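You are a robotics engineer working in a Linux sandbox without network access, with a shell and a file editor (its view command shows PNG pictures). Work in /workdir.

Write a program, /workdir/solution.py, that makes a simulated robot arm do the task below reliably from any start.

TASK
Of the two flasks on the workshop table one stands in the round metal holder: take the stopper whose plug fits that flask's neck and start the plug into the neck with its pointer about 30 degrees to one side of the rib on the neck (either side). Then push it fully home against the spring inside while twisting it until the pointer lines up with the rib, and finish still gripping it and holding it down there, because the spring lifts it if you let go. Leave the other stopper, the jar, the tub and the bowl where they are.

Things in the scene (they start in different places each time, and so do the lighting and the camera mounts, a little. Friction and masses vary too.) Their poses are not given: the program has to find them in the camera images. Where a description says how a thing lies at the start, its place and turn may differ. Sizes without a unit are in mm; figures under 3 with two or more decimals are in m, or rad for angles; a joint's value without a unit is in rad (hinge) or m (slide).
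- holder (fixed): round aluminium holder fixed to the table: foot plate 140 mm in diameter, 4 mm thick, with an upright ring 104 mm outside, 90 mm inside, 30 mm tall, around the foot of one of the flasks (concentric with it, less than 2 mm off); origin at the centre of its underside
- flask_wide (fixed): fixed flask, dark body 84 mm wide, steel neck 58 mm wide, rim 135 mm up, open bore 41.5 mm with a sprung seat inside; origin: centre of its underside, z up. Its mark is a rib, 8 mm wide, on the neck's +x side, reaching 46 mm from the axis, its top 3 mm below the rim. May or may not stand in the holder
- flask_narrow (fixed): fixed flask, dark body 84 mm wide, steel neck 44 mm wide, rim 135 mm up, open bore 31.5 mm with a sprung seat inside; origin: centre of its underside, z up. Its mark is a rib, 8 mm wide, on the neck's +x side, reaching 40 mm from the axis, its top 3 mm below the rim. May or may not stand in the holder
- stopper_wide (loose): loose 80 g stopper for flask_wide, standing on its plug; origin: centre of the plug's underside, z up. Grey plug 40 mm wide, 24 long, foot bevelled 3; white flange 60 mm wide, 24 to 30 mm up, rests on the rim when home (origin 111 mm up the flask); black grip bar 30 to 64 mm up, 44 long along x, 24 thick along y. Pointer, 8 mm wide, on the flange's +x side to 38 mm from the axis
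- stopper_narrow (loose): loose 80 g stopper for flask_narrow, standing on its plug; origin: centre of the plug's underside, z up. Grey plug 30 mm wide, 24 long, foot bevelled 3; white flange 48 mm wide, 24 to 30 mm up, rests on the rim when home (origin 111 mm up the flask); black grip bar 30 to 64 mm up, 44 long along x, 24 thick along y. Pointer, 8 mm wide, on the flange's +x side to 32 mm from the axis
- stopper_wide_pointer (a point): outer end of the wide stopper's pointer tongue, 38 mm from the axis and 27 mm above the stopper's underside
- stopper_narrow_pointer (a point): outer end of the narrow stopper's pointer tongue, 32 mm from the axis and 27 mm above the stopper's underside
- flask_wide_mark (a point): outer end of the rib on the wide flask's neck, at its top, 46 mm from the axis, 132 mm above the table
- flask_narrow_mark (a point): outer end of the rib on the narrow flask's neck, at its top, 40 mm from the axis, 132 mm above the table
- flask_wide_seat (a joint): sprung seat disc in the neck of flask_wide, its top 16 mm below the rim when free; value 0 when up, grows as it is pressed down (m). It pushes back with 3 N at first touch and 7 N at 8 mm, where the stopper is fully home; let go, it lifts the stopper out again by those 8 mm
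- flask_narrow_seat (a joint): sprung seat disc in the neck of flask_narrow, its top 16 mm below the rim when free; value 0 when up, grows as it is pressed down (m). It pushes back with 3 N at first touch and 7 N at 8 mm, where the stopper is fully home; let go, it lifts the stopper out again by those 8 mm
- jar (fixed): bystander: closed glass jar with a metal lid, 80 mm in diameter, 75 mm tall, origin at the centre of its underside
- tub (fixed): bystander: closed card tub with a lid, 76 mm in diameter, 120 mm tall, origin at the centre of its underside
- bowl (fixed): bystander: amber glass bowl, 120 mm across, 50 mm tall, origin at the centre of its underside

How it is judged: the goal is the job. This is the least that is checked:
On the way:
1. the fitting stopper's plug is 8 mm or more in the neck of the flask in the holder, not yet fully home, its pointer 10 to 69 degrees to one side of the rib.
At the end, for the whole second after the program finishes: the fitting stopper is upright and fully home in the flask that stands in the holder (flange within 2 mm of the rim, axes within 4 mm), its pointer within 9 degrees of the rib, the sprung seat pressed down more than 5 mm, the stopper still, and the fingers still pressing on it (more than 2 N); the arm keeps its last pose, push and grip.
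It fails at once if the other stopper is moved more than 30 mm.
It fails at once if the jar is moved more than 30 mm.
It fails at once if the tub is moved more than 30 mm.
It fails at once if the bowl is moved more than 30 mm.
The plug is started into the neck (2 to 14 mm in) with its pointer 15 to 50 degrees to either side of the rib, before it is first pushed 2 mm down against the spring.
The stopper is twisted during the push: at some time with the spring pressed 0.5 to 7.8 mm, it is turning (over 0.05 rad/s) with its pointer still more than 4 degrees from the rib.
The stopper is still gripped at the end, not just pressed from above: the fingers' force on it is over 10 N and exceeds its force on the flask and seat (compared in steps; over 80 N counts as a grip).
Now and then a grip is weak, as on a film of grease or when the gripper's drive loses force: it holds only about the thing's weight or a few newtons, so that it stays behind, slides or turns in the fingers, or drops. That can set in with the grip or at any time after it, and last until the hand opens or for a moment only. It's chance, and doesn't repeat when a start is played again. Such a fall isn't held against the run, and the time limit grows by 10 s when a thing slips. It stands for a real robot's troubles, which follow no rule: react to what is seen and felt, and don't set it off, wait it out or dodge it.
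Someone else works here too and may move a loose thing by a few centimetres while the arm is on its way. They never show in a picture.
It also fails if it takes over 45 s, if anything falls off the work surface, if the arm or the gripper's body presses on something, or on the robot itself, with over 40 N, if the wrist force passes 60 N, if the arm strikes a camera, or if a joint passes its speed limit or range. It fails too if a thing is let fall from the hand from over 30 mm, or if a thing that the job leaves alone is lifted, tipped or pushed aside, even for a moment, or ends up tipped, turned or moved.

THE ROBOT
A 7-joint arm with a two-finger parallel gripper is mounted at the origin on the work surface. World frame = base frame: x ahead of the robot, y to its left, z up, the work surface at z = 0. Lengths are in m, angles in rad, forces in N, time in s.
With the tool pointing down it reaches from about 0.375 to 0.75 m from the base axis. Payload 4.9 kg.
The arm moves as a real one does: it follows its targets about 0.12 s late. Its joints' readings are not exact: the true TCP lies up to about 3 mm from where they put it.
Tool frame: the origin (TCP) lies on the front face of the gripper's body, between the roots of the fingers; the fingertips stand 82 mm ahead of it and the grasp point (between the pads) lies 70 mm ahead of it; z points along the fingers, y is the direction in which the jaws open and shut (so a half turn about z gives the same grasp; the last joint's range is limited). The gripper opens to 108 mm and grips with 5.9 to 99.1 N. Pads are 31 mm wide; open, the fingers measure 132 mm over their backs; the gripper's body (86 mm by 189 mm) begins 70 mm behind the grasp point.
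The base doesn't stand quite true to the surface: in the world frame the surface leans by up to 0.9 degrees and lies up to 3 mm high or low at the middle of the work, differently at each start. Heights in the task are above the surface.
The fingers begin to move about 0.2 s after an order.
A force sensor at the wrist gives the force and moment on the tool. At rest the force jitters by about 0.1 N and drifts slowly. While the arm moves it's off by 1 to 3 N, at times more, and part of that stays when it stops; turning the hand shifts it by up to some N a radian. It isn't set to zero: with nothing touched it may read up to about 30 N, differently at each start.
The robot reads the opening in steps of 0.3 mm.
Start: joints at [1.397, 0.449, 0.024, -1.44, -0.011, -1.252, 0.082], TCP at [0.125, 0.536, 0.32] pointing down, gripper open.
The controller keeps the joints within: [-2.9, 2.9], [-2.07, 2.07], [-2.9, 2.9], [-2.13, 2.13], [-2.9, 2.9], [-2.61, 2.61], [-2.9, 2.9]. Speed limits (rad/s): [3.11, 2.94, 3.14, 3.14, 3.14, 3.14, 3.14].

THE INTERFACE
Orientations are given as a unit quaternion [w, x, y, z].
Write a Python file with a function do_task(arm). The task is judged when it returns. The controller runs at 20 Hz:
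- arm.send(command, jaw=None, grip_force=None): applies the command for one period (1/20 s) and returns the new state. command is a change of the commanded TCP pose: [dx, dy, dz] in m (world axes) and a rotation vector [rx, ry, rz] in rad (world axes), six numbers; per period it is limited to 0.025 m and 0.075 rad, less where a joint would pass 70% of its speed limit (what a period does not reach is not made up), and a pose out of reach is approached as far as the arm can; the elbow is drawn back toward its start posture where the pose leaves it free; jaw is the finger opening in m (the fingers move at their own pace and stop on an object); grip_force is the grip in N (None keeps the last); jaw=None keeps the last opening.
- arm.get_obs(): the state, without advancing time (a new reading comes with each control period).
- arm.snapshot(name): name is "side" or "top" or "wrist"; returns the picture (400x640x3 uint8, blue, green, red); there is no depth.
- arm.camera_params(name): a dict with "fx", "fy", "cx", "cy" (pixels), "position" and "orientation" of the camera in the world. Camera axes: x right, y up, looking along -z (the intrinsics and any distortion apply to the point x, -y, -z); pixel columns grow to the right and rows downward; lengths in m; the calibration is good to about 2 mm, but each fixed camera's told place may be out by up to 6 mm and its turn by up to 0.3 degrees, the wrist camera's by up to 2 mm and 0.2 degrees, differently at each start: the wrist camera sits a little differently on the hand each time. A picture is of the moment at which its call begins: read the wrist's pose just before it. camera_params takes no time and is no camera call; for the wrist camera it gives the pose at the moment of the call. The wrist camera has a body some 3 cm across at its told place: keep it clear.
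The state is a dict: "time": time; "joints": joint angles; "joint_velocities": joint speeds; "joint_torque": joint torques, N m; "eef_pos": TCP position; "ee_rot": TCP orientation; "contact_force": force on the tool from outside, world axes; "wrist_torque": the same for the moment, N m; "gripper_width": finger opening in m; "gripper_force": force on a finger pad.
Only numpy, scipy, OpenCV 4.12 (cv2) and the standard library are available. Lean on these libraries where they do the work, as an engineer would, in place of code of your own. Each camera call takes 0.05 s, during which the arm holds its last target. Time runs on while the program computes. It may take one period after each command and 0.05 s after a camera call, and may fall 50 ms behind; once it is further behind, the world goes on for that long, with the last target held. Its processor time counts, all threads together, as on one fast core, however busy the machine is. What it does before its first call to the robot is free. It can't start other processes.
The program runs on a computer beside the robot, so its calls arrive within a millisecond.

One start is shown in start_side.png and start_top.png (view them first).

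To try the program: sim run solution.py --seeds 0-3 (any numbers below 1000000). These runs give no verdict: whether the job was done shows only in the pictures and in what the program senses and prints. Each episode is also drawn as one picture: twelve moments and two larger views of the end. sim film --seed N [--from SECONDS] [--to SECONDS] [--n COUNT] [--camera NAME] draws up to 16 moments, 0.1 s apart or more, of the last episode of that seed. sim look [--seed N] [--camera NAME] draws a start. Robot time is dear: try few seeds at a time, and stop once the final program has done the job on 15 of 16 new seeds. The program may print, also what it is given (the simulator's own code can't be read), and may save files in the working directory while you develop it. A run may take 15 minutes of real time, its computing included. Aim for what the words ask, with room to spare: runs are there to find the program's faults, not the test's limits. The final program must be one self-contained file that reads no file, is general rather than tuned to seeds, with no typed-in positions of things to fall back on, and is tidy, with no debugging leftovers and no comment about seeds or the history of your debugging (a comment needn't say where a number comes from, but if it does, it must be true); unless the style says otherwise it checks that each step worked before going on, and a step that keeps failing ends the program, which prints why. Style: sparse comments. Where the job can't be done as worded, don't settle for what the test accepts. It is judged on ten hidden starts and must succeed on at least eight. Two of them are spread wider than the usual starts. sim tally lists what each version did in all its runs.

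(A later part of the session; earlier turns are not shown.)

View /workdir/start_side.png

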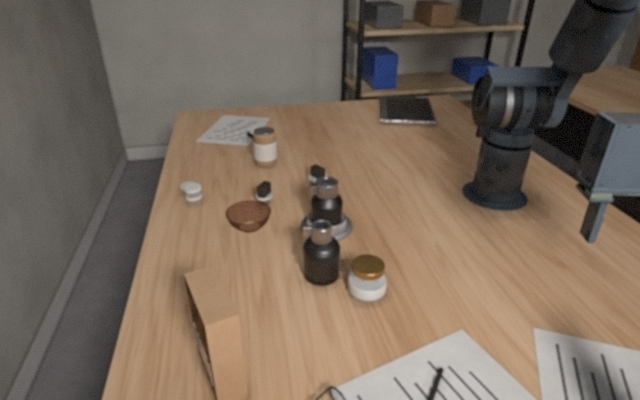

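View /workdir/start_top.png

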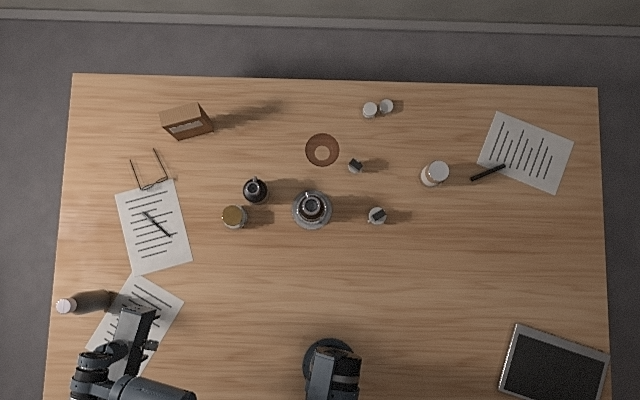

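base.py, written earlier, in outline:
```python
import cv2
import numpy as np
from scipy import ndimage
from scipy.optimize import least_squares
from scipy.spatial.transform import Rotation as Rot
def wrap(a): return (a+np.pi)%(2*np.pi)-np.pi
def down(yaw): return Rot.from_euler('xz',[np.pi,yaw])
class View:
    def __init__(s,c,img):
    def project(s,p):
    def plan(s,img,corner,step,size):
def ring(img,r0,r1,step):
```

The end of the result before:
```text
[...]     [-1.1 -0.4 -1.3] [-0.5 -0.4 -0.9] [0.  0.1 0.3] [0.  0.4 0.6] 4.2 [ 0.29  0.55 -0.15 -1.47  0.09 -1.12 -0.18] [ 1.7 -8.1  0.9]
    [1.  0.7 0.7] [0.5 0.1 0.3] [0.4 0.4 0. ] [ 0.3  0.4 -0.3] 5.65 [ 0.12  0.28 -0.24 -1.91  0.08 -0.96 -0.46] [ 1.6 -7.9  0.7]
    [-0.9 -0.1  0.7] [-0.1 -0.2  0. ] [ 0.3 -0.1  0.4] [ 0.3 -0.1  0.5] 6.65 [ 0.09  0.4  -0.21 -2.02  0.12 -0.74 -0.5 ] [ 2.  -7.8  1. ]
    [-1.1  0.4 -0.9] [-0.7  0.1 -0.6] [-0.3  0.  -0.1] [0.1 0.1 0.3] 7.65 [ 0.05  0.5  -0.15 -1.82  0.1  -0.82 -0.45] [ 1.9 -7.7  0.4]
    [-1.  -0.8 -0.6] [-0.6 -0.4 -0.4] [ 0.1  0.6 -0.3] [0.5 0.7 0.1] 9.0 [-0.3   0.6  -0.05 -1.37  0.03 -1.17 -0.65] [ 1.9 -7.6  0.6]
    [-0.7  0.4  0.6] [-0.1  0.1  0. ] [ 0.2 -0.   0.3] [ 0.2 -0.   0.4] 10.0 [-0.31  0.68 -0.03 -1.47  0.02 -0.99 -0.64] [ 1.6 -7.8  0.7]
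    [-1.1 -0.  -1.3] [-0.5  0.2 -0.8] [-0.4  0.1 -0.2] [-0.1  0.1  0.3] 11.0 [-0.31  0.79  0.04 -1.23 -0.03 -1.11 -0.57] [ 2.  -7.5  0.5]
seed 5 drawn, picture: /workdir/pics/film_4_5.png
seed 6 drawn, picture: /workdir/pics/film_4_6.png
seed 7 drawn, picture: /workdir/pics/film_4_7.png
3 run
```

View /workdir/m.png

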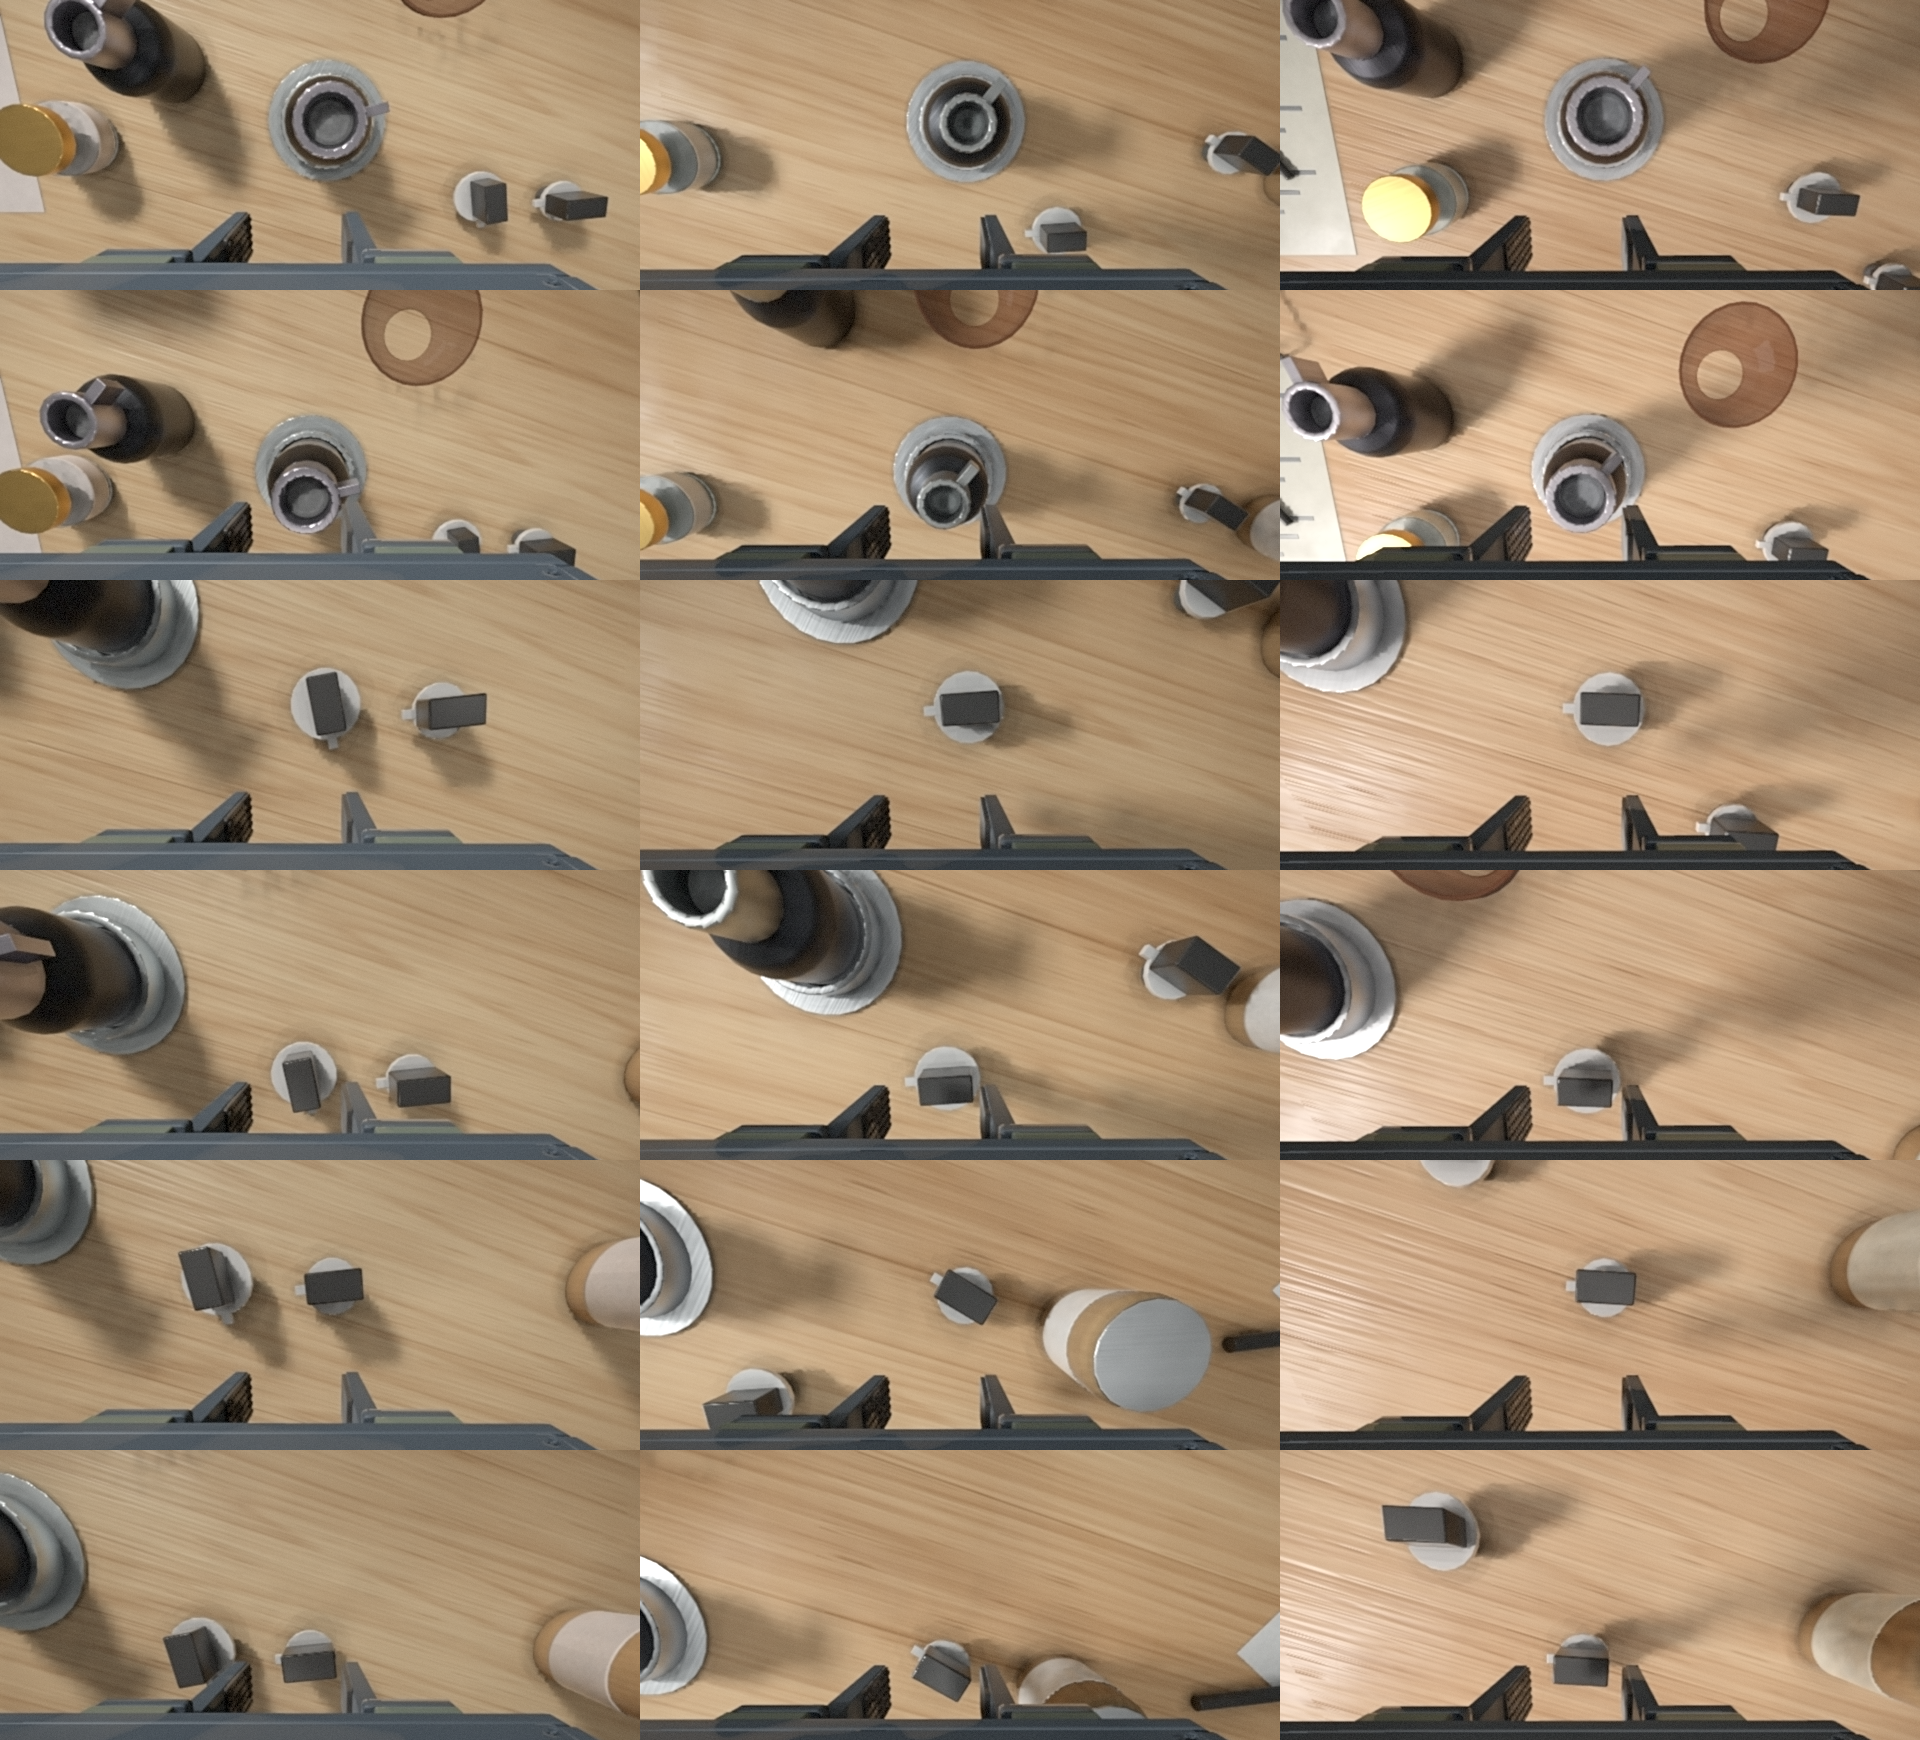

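```bash
cd /workdir; python3 -c "
import pickle,glob,cv2,numpy as np
from base import *
rows=[]
for f in sorted(glob.glob('data/c_*')):
    D,L,H,st=pickle.load(open(f,'rb'))
    r=[]
    for i,(u,v) in ((2,(326,120)),(3,(305,205)),(8,(328,128)),(9,(305,210))):
        r.append(cv2.resize(D[i][2][v-65:v+65,u-65:u+65],None,fx=3.7,fy=3.7,interpolation=cv2.INTER_CUBIC))
    rows.append(np.hstack(r))
cv2.imwrite('m.png',np.vstack(rows))"
```

View /workdir/m.png

View /workdir/pics/film_4_7.png

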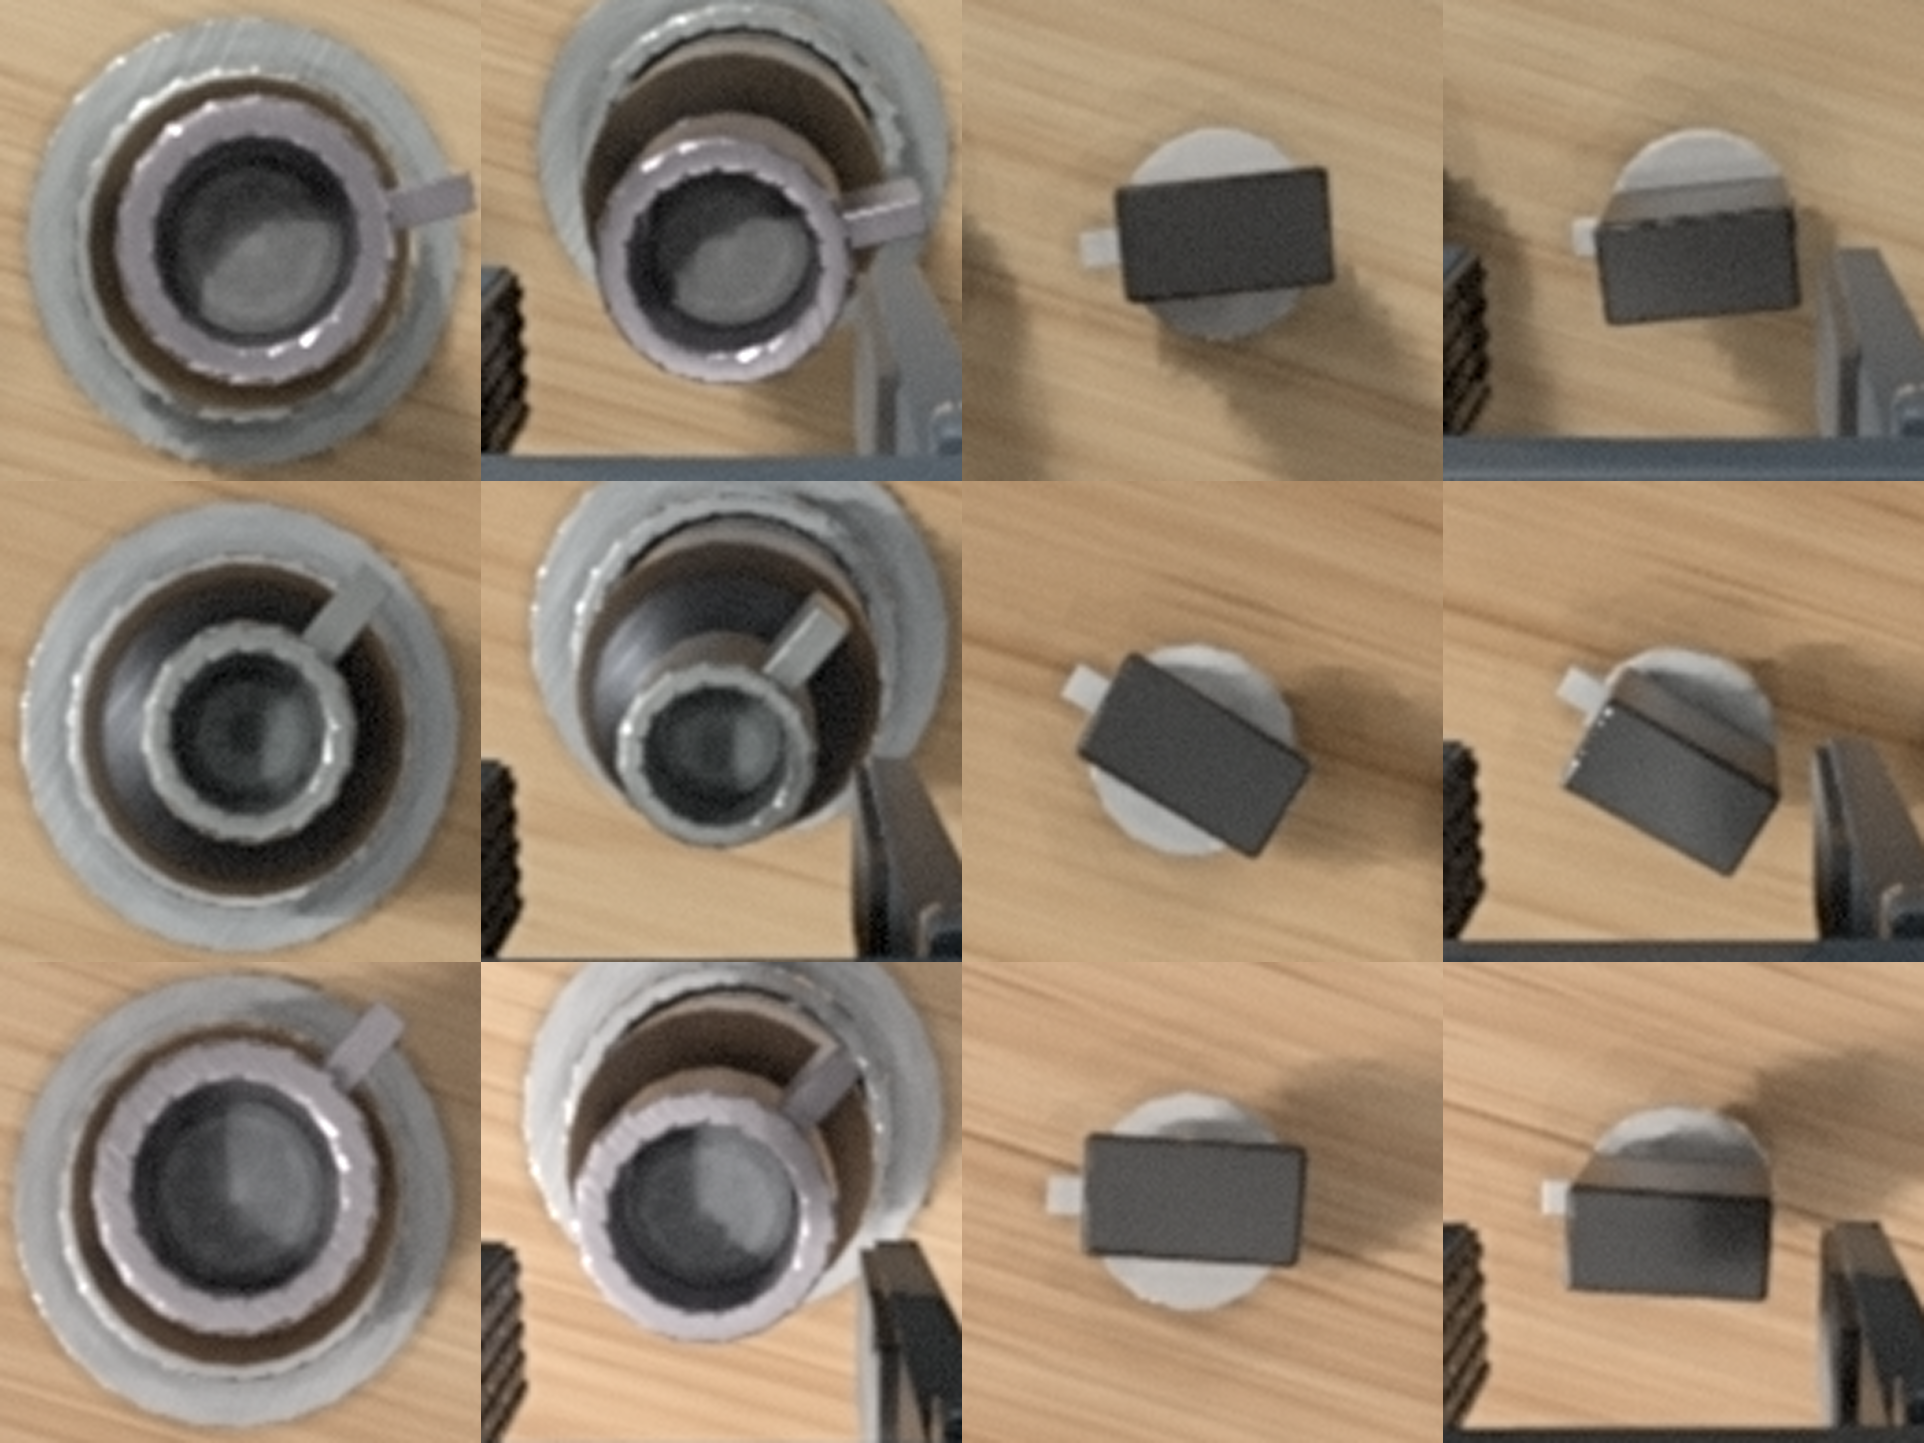

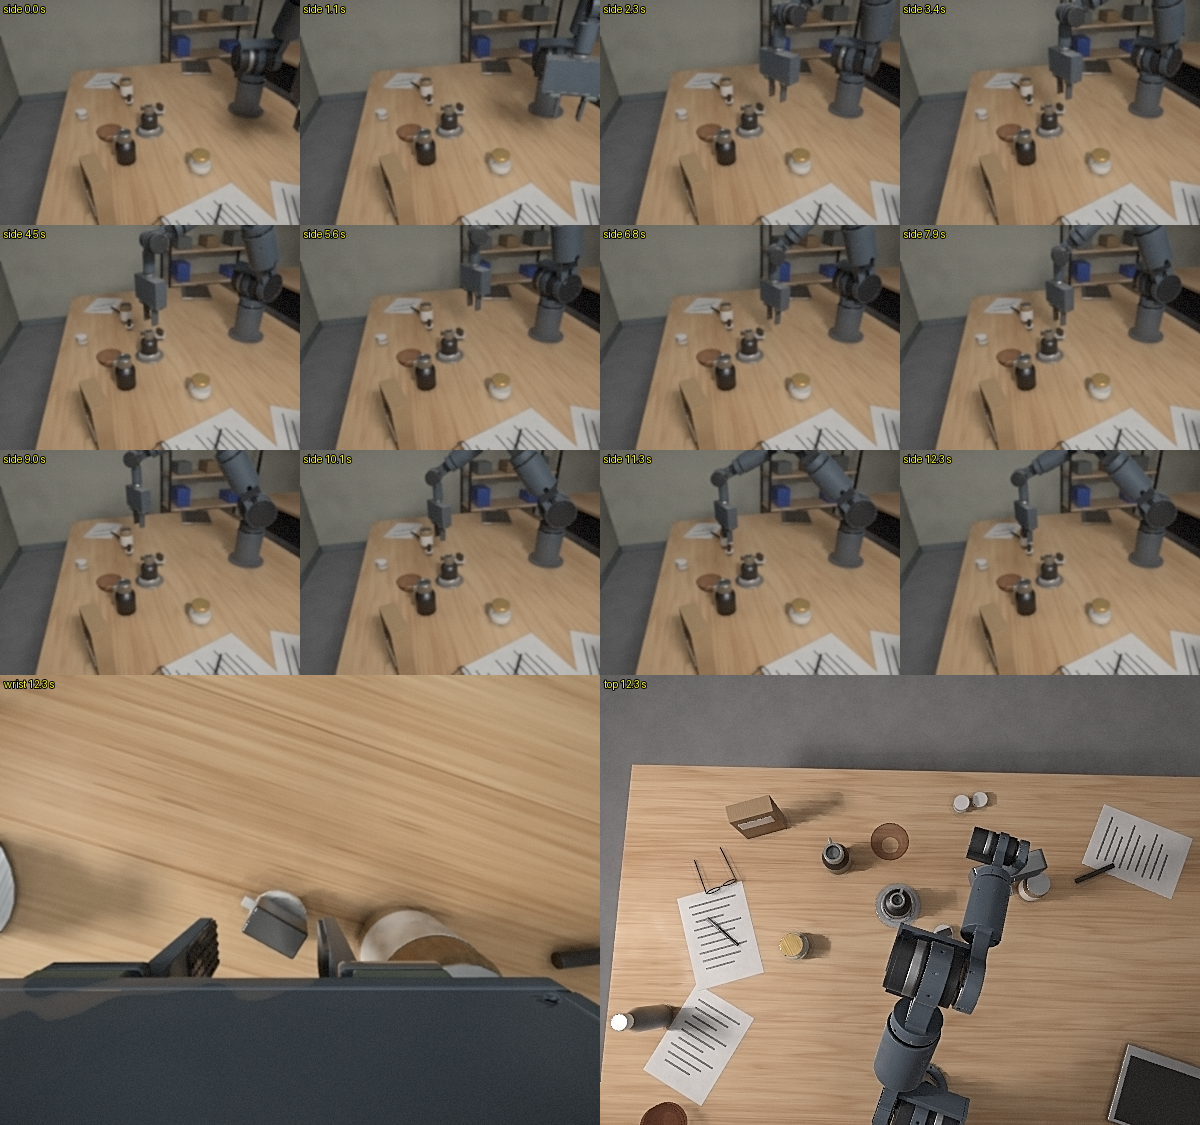

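```bash
cd /workdir; cat > vis.py <<'E'
"""Put the fitting stopper into the flask in the holder, twist it home and hold it there."""
from collections import namedtuple
from itertools import product

import cv2
import numpy as np
from scipy.optimize import least_squares
from scipy.spatial.transform import Rotation as Rot

cv2.setNumThreads(1)

# Radii of a flask and of its stopper.
Kind = namedtuple("Kind", "name bore neck rib plug flange pointer")
KINDS = (Kind("wide", 0.02075, 0.029, 0.046, 0.020, 0.030, 0.038),
         Kind("narrow", 0.01575, 0.022, 0.040, 0.015, 0.024, 0.032))
RIM, SEAT_DEPTH, HOME_DEPTH = 0.135, 0.016, 0.024
FLANGE_TOP, BAR_TOP, BAR_LENGTH, BAR_WIDTH = 0.030, 0.064, 0.044, 0.024
FINGER = 0.082
UP = np.array([0.0, 0.0, 1.0])

# How (brightness, warmth) change on crossing an outline outwards.
BRIGHTER, DARKER, WARMER, OFF_STEEL = (1, 0), (-1, 0), (0, 5), (-1, 3)


class Failure(Exception):
    """A step did not work."""


def wrap(angle):
    return (angle + np.pi) % (2 * np.pi) - np.pi


def azimuth(p):
    return np.arctan2(p[1], p[0])


class Pose(namedtuple("Pose", "p r")):
    @staticmethod
    def upright(p, yaw=0.0):
        return Pose(np.array(p, float), Rot.from_rotvec(yaw * UP))

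    def __matmul__(self, other):
        return Pose(self.apply(other.p), self.r * other.r)

    def apply(self, points):
        return self.r.apply(points) + self.p

    def inv(self):
        return Pose(-self.r.inv().apply(self.p), self.r.inv())

    @property
    def yaw(self):
        return azimuth(self.r.as_matrix()[:, 0])

    @property
    def tilt(self):
        return np.arccos(np.clip(self.r.as_matrix()[2, 2], -1, 1))


# ---------------------------------------------------------------- shapes

def circle(radius, z, n=48):
    a = np.linspace(0, 2 * np.pi, n, endpoint=False)
    return np.column_stack([radius * np.cos(a), radius * np.sin(a), np.full(n, z)])


def box(xs, ys, zs):
    return np.array(list(product(xs, ys, zs)))


def stopper_parts(kind):
    """Corners of the convex parts seen from above: flange, pointer, bar."""
    x, y = BAR_LENGTH / 2, BAR_WIDTH / 2
    return (np.vstack([circle(kind.flange, HOME_DEPTH), circle(kind.flange, FLANGE_TOP)]),
            box((kind.flange - 0.002, kind.pointer), (-0.004, 0.004), (HOME_DEPTH, FLANGE_TOP)),
            box((-x, x), (-y, y), (FLANGE_TOP, BAR_TOP)))


def hand_parts(opening):
    fingers = [box((-0.016, 0.016), (s * (opening / 2 - 0.001), s * (opening / 2 + 0.015)), (0, FINGER))
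               for s in (-1, 1)]
    return fingers + [box((-0.044, 0.044), (-0.095, 0.095), (-0.055, 0.005))]


# ---------------------------------------------------------------- vision

class View:
    """A picture with its camera; `hidden` marks the pixels that the hand covers."""

    def __init__(self, camera, picture, occluders=()):
        self.position = np.array(camera["position"])
        axes = Rot.from_quat(camera["orientation"], scalar_first=True).as_matrix() * [1, -1, -1]
        intrinsics = [[camera["fx"], 0, camera["cx"]], [0, camera["fy"], camera["cy"]], [0, 0, 1]]
        self.matrix = intrinsics @ axes.T
        blue, green, red = cv2.split(cv2.GaussianBlur(picture.astype(np.float32), (0, 0), 0.8))
        total = blue + green + red + 30
        self.features = cv2.merge([total / np.median(total[::8, ::8]), (red - blue) / total])
        self.hidden = np.zeros(total.shape, np.uint8)
        for corners in occluders:
            fill(self.hidden, self.project(corners), 1)
        self.hidden = cv2.dilate(self.hidden, np.ones((5, 5)))

    def project(self, points):
        q = (points - self.position) @ self.matrix.T
        return q[..., :2] / q[..., 2:]

    def plan(self, centre, half, step):
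        """Features resampled on a level square about `centre`, and the point of each cell."""
        ticks = np.arange(-round(half / step), round(half / step) + 1) * step
        points = centre + np.stack(np.broadcast_arrays(ticks, ticks[:, None], 0.0), axis=-1)
        pixels = self.project(points)
        features = sample(self.features, pixels)
        hidden = sample(self.hidden, pixels) > 0
        if not hidden.all():
            features[hidden] = np.median(features[~hidden], axis=0)
        return features, points


def sample(image, pixels):
    return cv2.remap(image, pixels.astype(np.float32), None, cv2.INTER_LINEAR,
                     borderMode=cv2.BORDER_REPLICATE)


def fill(image, pixels, value):
    cv2.fillConvexPoly(image, cv2.convexHull(np.round(pixels * 16).astype(np.int32)), value, shift=4)


def ring_mean(image, inner, outer, step):
    n = int(outer / step) + 1
    radius = np.hypot(*np.mgrid[-n:n + 1, -n:n + 1]) * step
    kernel = ((radius >= inner) & (radius <= outer)).astype(np.float32)
    return cv2.filter2D(image, -1, kernel / kernel.sum())


def grey_and_black(features):
    """How grey (not wood) and how black each cell is, from 0 to 1."""
    brightness, warmth = cv2.split(features)
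    grey = np.clip((np.median(warmth) - warmth - 0.025) / 0.05, 0, 1)
    dark = np.clip((0.85 - brightness / np.median(brightness)) / 0.3, 0, 1)
    return grey, dark * np.minimum(2 * grey, 1)


def find_holder(view, centre, half):
    step = 0.003
    features, points = view.plan(np.r_[centre[:2], 0.004], half, step)
    grey, _ = grey_and_black(features)
    score = ring_mean(grey, 0.056, 0.068, step) - ring_mean(grey, 0.072, 0.084, step)
    if score.max() < 0.55:
        raise Failure("the holder is not to be seen")
    return points.reshape(-1, 3)[score.argmax()]


def match_stopper(view, centre, half, step):
    """Best template of each kind of standing stopper near `centre`: (mismatch, kind, pose), best first."""
    n, fine = round(0.048 / step), 3
    features, points = view.plan(np.r_[centre[:2], FLANGE_TOP], half + n * step, step)
    seen = cv2.merge(grey_and_black(features))
    base, eye = np.r_[centre[:2], 0.0], view.position
    found = []
    for kind in KINDS:
        parts, matches = stopper_parts(kind), []
        for yaw in np.radians(np.arange(0, 360, 10)):
            pose = Pose.upright(base, yaw)
            drawn = np.zeros(((2 * n + 1) * fine,) * 2 + (2,), np.float32)
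            for corners, value in zip(parts, ((1, 0), (1, 0), (1, 1))):
                rays = pose.apply(corners) - eye
                flat = eye + rays * (FLANGE_TOP - eye[2]) / rays[:, 2:] - base
                fill(drawn, (flat[:, :2] / step + n + 0.5) * fine - 0.5, value)
            template = cv2.resize(drawn, (2 * n + 1,) * 2, interpolation=cv2.INTER_AREA)
            error, _, (col, row), _ = cv2.minMaxLoc(cv2.matchTemplate(seen, template, cv2.TM_SQDIFF_NORMED))
            matches.append((error, kind, Pose.upright(points[row + n, col + n] * [1, 1, 0], yaw)))
        found.append(min(matches, key=lambda match: match[0]))
    return sorted(found, key=lambda match: match[0])


def stopper_candidates(view, centre, half):
    """Template matches at the small grey blobs that have a black middle."""
    step = 0.003
    features, points = view.plan(np.r_[centre[:2], FLANGE_TOP], half, step)
    grey, black = grey_and_black(features)
    score = (ring_mean(grey, 0, 0.024, step) - ring_mean(grey, 0.036, 0.046, step)) \
        * (0.2 + ring_mean(black, 0, 0.012, step))
    matches = []
    for _ in range(7):
        col, row = cv2.minMaxLoc(score)[3]
        cv2.circle(score, (col, row), 15, 0, -1)
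        matches += match_stopper(view, points[row, col], 0.018, step)
    return sorted(matches, key=lambda match: match[0])


def stopper_outline(view, pose, kind):
    """Visible outline points in the stopper's frame, their image normals and the contrast expected."""
    parts = stopper_parts(kind)
    pixels = [view.project(pose.apply(corners)).astype(np.float32) for corners in parts]
    hulls = [cv2.convexHull(p, returnPoints=False).ravel() for p in pixels]
    polygons = [p[hull] for p, hull in zip(pixels, hulls)]
    outline = []
    for part, covers, contrast in ((0, (1, 2), WARMER), (1, (0, 2), WARMER), (2, (), BRIGHTER)):
        for a, b in zip(hulls[part], np.roll(hulls[part], -1)):
            side = pixels[part][b] - pixels[part][a]
            length = np.linalg.norm(side)
            count = max(1, round(length / 2.5))
            for t in (np.arange(count) + 0.5) / count:
                at = (pixels[part][a] + t * side).tolist()
                if all(cv2.pointPolygonTest(polygons[c], at, True) < -2 for c in covers):
                    point = parts[part][a] + t * (parts[part][b] - parts[part][a])
                    outline.append((point, (side[1] / length, -side[0] / length), contrast))
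    return [np.array(column) for column in zip(*outline)]


def neck_outline(view, pose, kind):
    """The same for the top of a flask's rim and rib."""
    radial = circle(1, 0, 64)
    along = np.linspace(kind.neck + 0.002, kind.rib - 0.001, 12)
    groups = [(circle(kind.bore, RIM, 64), -radial, DARKER),
              (circle(kind.neck, RIM, 64)[4:-3], radial[4:-3], DARKER)]
    groups += [(box(along, [s * 0.004], [RIM - 0.003]), np.tile([0, s, 0], (12, 1)), OFF_STEEL) for s in (-1, 1)]
    points, outward = (np.vstack([group[i] for group in groups]) for i in (0, 1))
    normals = view.project(pose.apply(points + 1e-4 * outward)) - view.project(pose.apply(points))
    contrast = np.vstack([np.tile(group[2], (len(group[0]), 1)) for group in groups])
    return points, normals / np.linalg.norm(normals, axis=1, keepdims=True), contrast


def find_edges(view, pose, outline, reach):
    """Look along each normal for the edge: (points, normals, edge pixels, found or not)."""
    points, normals, contrast = outline
    offsets = np.arange(-reach - 1, reach + 1.1, 0.25)
    lines = view.project(pose.apply(points))[:, None] + offsets[:, None] * normals[:, None]
    profile = np.einsum("nkc,nc->nk", sample(view.features, lines), contrast)
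    slope = (profile[:, 6:] - profile[:, :-6]) / 1.5
    peak = slope.argmax(axis=1)
    found = (slope.max(axis=1) > 0.04) & (peak > 0) & (peak < slope.shape[1] - 1)
    visible = ~sample(view.hidden, lines).any(axis=1)
    edges = lines[np.arange(len(peak)), peak + 3]
    return points[visible], normals[visible], edges[visible], found[visible]


def fit_pose(views, guess, outline, kind, slack=(0.01, 0.01, 0.01, 1e-4, 1e-4, 0.5)):
    """Refine a pose on image edges; also returns the share of the outline that lies on an edge."""
    def pose_at(x):
        return Pose(guess.p + x[:3], Rot.from_rotvec(x[3:]) * guess.r)

    def gaps(x):
        pose = pose_at(x)
        return np.concatenate([((view.project(pose.apply(points)) - edges) * normals).sum(axis=1)[found]
                               for view, (points, normals, edges, found) in zip(views, matches)])

    x = np.zeros(6)
    for reach in (6, 4, 2.5, 2):
        pose = pose_at(x)
        matches = [find_edges(view, pose, outline(view, pose, kind), reach) for view in views]
        if min(match[3].sum() for match in matches) < 8:
            return guess, 0.0
        x = least_squares(lambda y: np.r_[gaps(y), y / slack], x, x_scale=[1e-3] * 3 + [0.03] * 3,
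                          loss="cauchy", f_scale=reach / 4, ftol=1e-4, max_nfev=12).x
    return pose_at(x), (np.abs(gaps(x)) < 1.2).sum() / sum(len(match[3]) for match in matches)


def find_flask(view, holder):
    """Kind and pose of the flask in the holder, from a view down its neck."""
    step = 0.0008
    features, points = view.plan(np.r_[holder[:2], RIM], 0.05, step)
    brightness = np.log(features[..., 0])
    near = np.linalg.norm(points[..., :2] - holder[:2], axis=-1) < 0.01
    options = []
    for kind in KINDS:
        beside = np.maximum(ring_mean(brightness, kind.bore - 0.003, kind.bore, step),
                            ring_mean(brightness, kind.neck, kind.neck + 0.003, step))
        score = (ring_mean(brightness, kind.bore, kind.neck, step) - beside)[near]
        options.append((score.max(), kind, points[near][score.argmax()] - RIM * UP))
    _, kind, centre = max(options, key=lambda option: option[0])

    def rib_contrast(pose):
        strips = box(np.linspace(kind.neck + 0.001, kind.rib, 16), (-0.006, -0.002, 0.002, 0.006), [RIM - 0.003])
        level = sample(view.features, view.project(pose.apply(strips)).reshape(16, 4, 2)) @ OFF_STEEL
        return np.minimum(level[:, 0] - level[:, 1], level[:, 3] - level[:, 2]).clip(0, 0.4).sum()

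    guess = max((Pose.upright(centre, yaw) for yaw in np.radians(np.arange(0, 360, 2))), key=rib_contrast)
    pose, support = fit_pose([view], guess, neck_outline, kind)
    if support < 0.6 or rib_contrast(pose) < 0.6:
        raise Failure("the flask's neck and rib are not clearly seen")
    log("flask", [round(float(o[0]), 2) for o in options], support, rib_contrast(pose))  #DBG
    return kind, pose
E
cat > t1.py <<'E'
import vis,pickle,glob,time
from vis import *
vis.log=print
np.set_printoptions(precision=4,suppress=True)
def mk(d):
    o=d[3]; T=Pose(o['eef_pos'],Rot.from_quat(o['ee_rot'],scalar_first=True))
    return View(d[1],d[2],[T.apply(p) for p in hand_parts(o['gripper_width'])])
def draw(d,v,pose,ol,kind,h=60,s=4):
    P=v.project(pose.apply(ol(v,pose,kind)[0])); c=P.mean(0).astype(int)
    im=d[2].copy(); im[v.hidden>0,0]=150
    im=cv2.resize(cv2.getRectSubPix(im,(2*h+1,2*h+1),(float(c[0]),float(c[1]))),None,fx=s,fy=s,interpolation=cv2.INTER_CUBIC)
    for p in P: cv2.circle(im,tuple(np.round((p-c+h+.5)*s-.5).astype(int).tolist()),1,(0,255,0),-1)
    return im
if __name__=='__main__':
  rows=[]
  for f in sorted(glob.glob('data/c_*')):
    D,L,H,st=pickle.load(open(f,'rb')); V=[mk(d) for d in D]; r=[]
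    t=time.time(); H=find_holder(V[0],np.array([.5,0]),.55); C=stopper_candidates(V[0],np.array([.5,0]),.55); print('\n',f,time.time()-t,H)
    for e,k,p in C[:6]: print('  ',round(e,2),k.name,p.p,round(np.degrees(p.yaw)))
    t=time.time();H=find_holder(V[2],H,.13); k,p=find_flask(V[2],H); print(H,k.name,p.p,np.degrees(p.yaw),time.time()-t)
    r.append(draw(D[2],V[2],p,neck_outline,k))
    for vs in ([V[3]],V[2:4]):
        q,s=fit_pose(vs,p,neck_outline,k); print('   ',q.p,np.degrees(q.yaw),s)
    r.append(draw(D[3],V[3],q,neck_outline,k))
    for i in (4,7):
        for j in (i,i+1,i+2):
            t=time.time();m=match_stopper(V[j],V[i].position,.06,.0015); k=m[0][1]
            q,s=fit_pose([V[j]],m[0][2],stopper_outline,k); print(D[j][0],k.name,round(m[0][0],2),round(m[1][0],2),q.p,round(np.degrees(q.yaw),1),round(s,2),round(time.time()-t,2))
        q,s=fit_pose(V[i+1:i+3],q,stopper_outline,k); print('   both',q.p,np.degrees(q.yaw),s)
    r+=[draw(D[j],V[j],q,stopper_outline,k) for j in (8,9)]
    rows.append(np.hstack(r))
  cv2.imwrite('m.png',np.vstack(rows))
  c=D[0][1]
  for i in list(range(1,7))+list(range(9,19)):
    print([(round(e,2),k.name[0],p.p[:2].round(2).tolist()) for e,k,p in stopper_candidates(View(c,cv2.imread(f'pics/look_{i}.png')),np.array([.5,0]),.55)[:5]])
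E
python3 t1.py
```

View /workdir/m.png

```text

 data/c_549165.pkl 0.32866954803466797 [0.554 0.168 0.004]
   0.09 wide [ 0.524 -0.03   0.   ] -150
   0.21 narrow [ 0.521 -0.033  0.   ] 30
   0.3 narrow [ 0.548 -0.123  0.   ] -120
   0.4 wide [0.569 0.363 0.   ] 70
   0.51 wide [ 0.545 -0.126  0.   ] 100
   0.52 narrow [0.563 0.366 0.   ] 30
flask [0.55, 0.16] 0.8551724137931035 0.7076238594949246
[0.557 0.165 0.004] wide [ 0.5557  0.1628 -0.0006] -57.29031786446011 0.03156614303588867
    [ 0.5528  0.1633 -0.0128] -53.01934392034414 0.8627450980392157
    [0.5556 0.1628 0.0001] -58.509256824630256 0.8072916666666666
hi wide 0.06 0.25 [ 0.5286 -0.0339  0.0009] -151.8 0.94 0.15
lo wide 0.07 0.23 [ 0.5288 -0.0333 -0.0008] -151.5 0.91 0.16
over wide 1.0 1.0 [ 0.4651 -0.0921  0.    ] 0.0 0.0 0.15
   both [ 0.4651 -0.0921  0.    ] 0.0 0.0
hi narrow 0.11 0.34 [ 0.5526 -0.1303 -0.0092] 113.0 0.98 0.16
lo narrow 0.14 0.35 [ 0.5528 -0.1299 -0.0085] 113.0 0.88 0.16
over wide 1.0 1.0 [ 0.4894 -0.1821  0.    ] 0.0 0.0 0.14
   both [ 0.4894 -0.1821  0.    ] 0.0 0.0

 data/c_552069.pkl 0.3539268970489502 [0.557 0.069 0.004]
   0.09 wide [ 0.47  -0.075  0.   ] 110
   0.25 narrow [ 0.47  -0.075  0.   ] 110
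   0.26 wide [0.713 0.276 0.   ] 180
   0.29 narrow [ 0.617 -0.225  0.   ] -130
   0.47 narrow [0.713 0.279 0.   ] 170
   0.47 wide [ 0.617 -0.228  0.   ] 70
flask [0.12, 0.79] 0.9448275862068966 3.4673750154208394
[0.557 0.069 0.004] narrow [0.5563 0.0678 0.002 ] -22.578257358708612 0.0313715934753418
    [0.5589 0.0681 0.0239] -20.48590226316085 0.9375
    [0.5562 0.0677 0.0034] -22.651471242990848 0.8895027624309392
hi wide 0.05 0.27 [ 0.4694 -0.0738  0.001 ] 110.9 0.96 0.16
lo wide 0.06 0.25 [ 0.4698 -0.073   0.0009] 110.5 0.86 0.17
over wide 1.0 1.0 [ 0.4083 -0.1284  0.    ] 0.0 0.0 0.15
   both [ 0.4083 -0.1284  0.    ] 0.0 0.0
hi narrow 0.07 0.26 [ 0.6149 -0.229  -0.0048] 76.6 0.96 0.16
lo narrow 0.06 0.25 [ 0.6151 -0.2286 -0.0052] 76.5 0.93 0.16
over wide 1.0 1.0 [ 0.5614 -0.2841  0.    ] 0.0 0.0 0.14
   both [ 0.5614 -0.2841  0.    ] 0.0 0.0

 data/c_591213.pkl 0.32671189308166504 [0.593 0.216 0.004]
   0.22 wide [ 0.587 -0.042  0.   ] 110
   0.31 narrow [ 0.587 -0.042  0.   ] 110
   0.35 wide [0.605 0.444 0.   ] 50
   0.4 narrow [0.602 0.444 0.   ] 40
   0.44 narrow [ 0.518 -0.183  0.   ] -60
   0.71 wide [ 0.518 -0.18   0.   ] 120
flask [0.62, 0.17] 0.9517241379310345 4.790027309209108
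[0.599 0.216 0.004] wide [0.5987 0.2156 0.0023] -25.160701057192913 0.028040647506713867
    [0.5988 0.2153 0.0017] -26.010747689767893 0.6349206349206349
    [0.5988 0.2155 0.0027] -25.58117804391211 0.8605769230769231
hi wide 0.06 0.27 [ 0.5886 -0.0437  0.0026] 105.3 1.0 0.15
lo wide 0.06 0.25 [ 0.5885 -0.0431  0.0046] 105.4 0.93 0.16
over wide 1.0 1.0 [ 0.5281 -0.098   0.    ] 0.0 0.0 0.15
   both [ 0.5281 -0.098   0.    ] 0.0 0.0
hi narrow 0.07 0.27 [ 0.52   -0.1846 -0.0005] 104.0 0.91 0.16
lo narrow 0.07 0.26 [ 0.5202 -0.184   0.    ] 103.9 0.89 0.16
over wide 1.0 1.0 [ 0.4593 -0.2422  0.    ] 0.0 0.0 0.15
   both [ 0.4593 -0.2422  0.    ] 0.0 0.0
[(0.16, 'w', [0.68, -0.14]), (0.18, 'n', [0.67, -0.14]), (0.21, 'w', [0.66, 0.29]), (0.26, 'n', [0.45, -0.26]), (0.42, 'n', [0.66, 0.29])]
[(0.12, 'w', [0.39, -0.27]), (0.24, 'n', [0.65, -0.07]), (0.26, 'w', [0.62, 0.4]), (0.29, 'n', [0.39, -0.27]), (0.46, 'n', [0.62, 0.4])]
[(0.16, 'w', [0.64, 0.41]), (0.2, 'w', [0.73, -0.08]), (0.24, 'n', [0.73, -0.08]), (0.3, 'n', [0.64, 0.41]), (0.32, 'n', [0.54, -0.08])]
[(0.12, 'w', [0.41, -0.14]), (0.2, 'w', [0.6, 0.29]), (0.24, 'n', [0.59, -0.16]), (0.33, 'n', [0.41, -0.14]), (0.4, 'n', [0.6, 0.3])]
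[(0.09, 'w', [0.54, -0.04]), (0.22, 'n', [0.54, -0.04]), (0.28, 'n', [0.57, -0.13]), (0.4, 'w', [0.57, 0.36]), (0.51, 'w', [0.57, -0.14])]
[(0.22, 'w', [0.59, -0.04]), (0.31, 'n', [0.59, -0.04]), (0.35, 'w', [0.6, 0.44]), (0.4, 'n', [0.6, 0.44]), (0.44, 'n', [0.52, -0.18])]
[(0.08, 'w', [0.47, -0.1]), (0.25, 'n', [0.47, -0.1]), (0.26, 'w', [0.72, 0.24]), (0.29, 'n', [0.62, -0.26]), (0.46, 'w', [0.62, -0.26])]
[(0.11, 'w', [0.41, -0.13]), (0.22, 'n', [0.41, -0.13]), (0.34, 'n', [0.64, -0.14]), (0.41, 'w', [0.62, 0.38]), (0.56, 'n', [0.62, 0.38])]
[(0.09, 'w', [0.46, -0.19]), (0.27, 'n', [0.46, -0.19]), (0.43, 'n', [0.69, -0.23]), (0.66, 'w', [0.69, -0.24]), (0.68, 'w', [0.51, 0.47])]
[(0.12, 'w', [0.53, -0.15]), (0.21, 'w', [0.6, 0.4]), (0.31, 'n', [0.53, -0.15]), (0.33, 'n', [0.59, -0.26]), (0.42, 'n', [0.61, 0.4])]
[(0.08, 'w', [0.37, -0.3]), (0.23, 'n', [0.37, -0.3]), (0.36, 'n', [0.61, -0.26]), (0.5, 'w', [0.7, 0.32]), (0.58, 'w', [0.61, -0.26])]
[(0.09, 'w', [0.52, -0.15]), (0.25, 'n', [0.52, -0.15]), (0.27, 'n', [0.68, -0.17]), (0.33, 'w', [0.61, 0.48]), (0.44, 'w', [0.68, -0.17])]
[(0.12, 'w', [0.53, -0.15]), (0.26, 'n', [0.52, -0.15]), (0.34, 'w', [0.67, 0.35]), (0.49, 'n', [0.63, -0.22]), (0.6, 'n', [0.66, 0.35])]
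[(0.1, 'w', [0.6, -0.03]), (0.21, 'n', [0.49, -0.28]), (0.28, 'n', [0.59, -0.03]), (0.38, 'w', [0.49, -0.28]), (0.56, 'w', [0.63, 0.42])]
[(0.25, 'w', [0.53, -0.27]), (0.32, 'n', [0.53, -0.27]), (0.58, 'n', [0.63, -0.2]), (0.72, 'n', [0.56, 0.46]), (0.87, 'w', [0.63, -0.2])]
[(0.09, 'w', [0.48, -0.07]), (0.29, 'n', [0.65, -0.22]), (0.32, 'n', [0.48, -0.07]), (0.51, 'w', [0.65, -0.22]), (0.88, 'n', [0.0, -0.11])]
```

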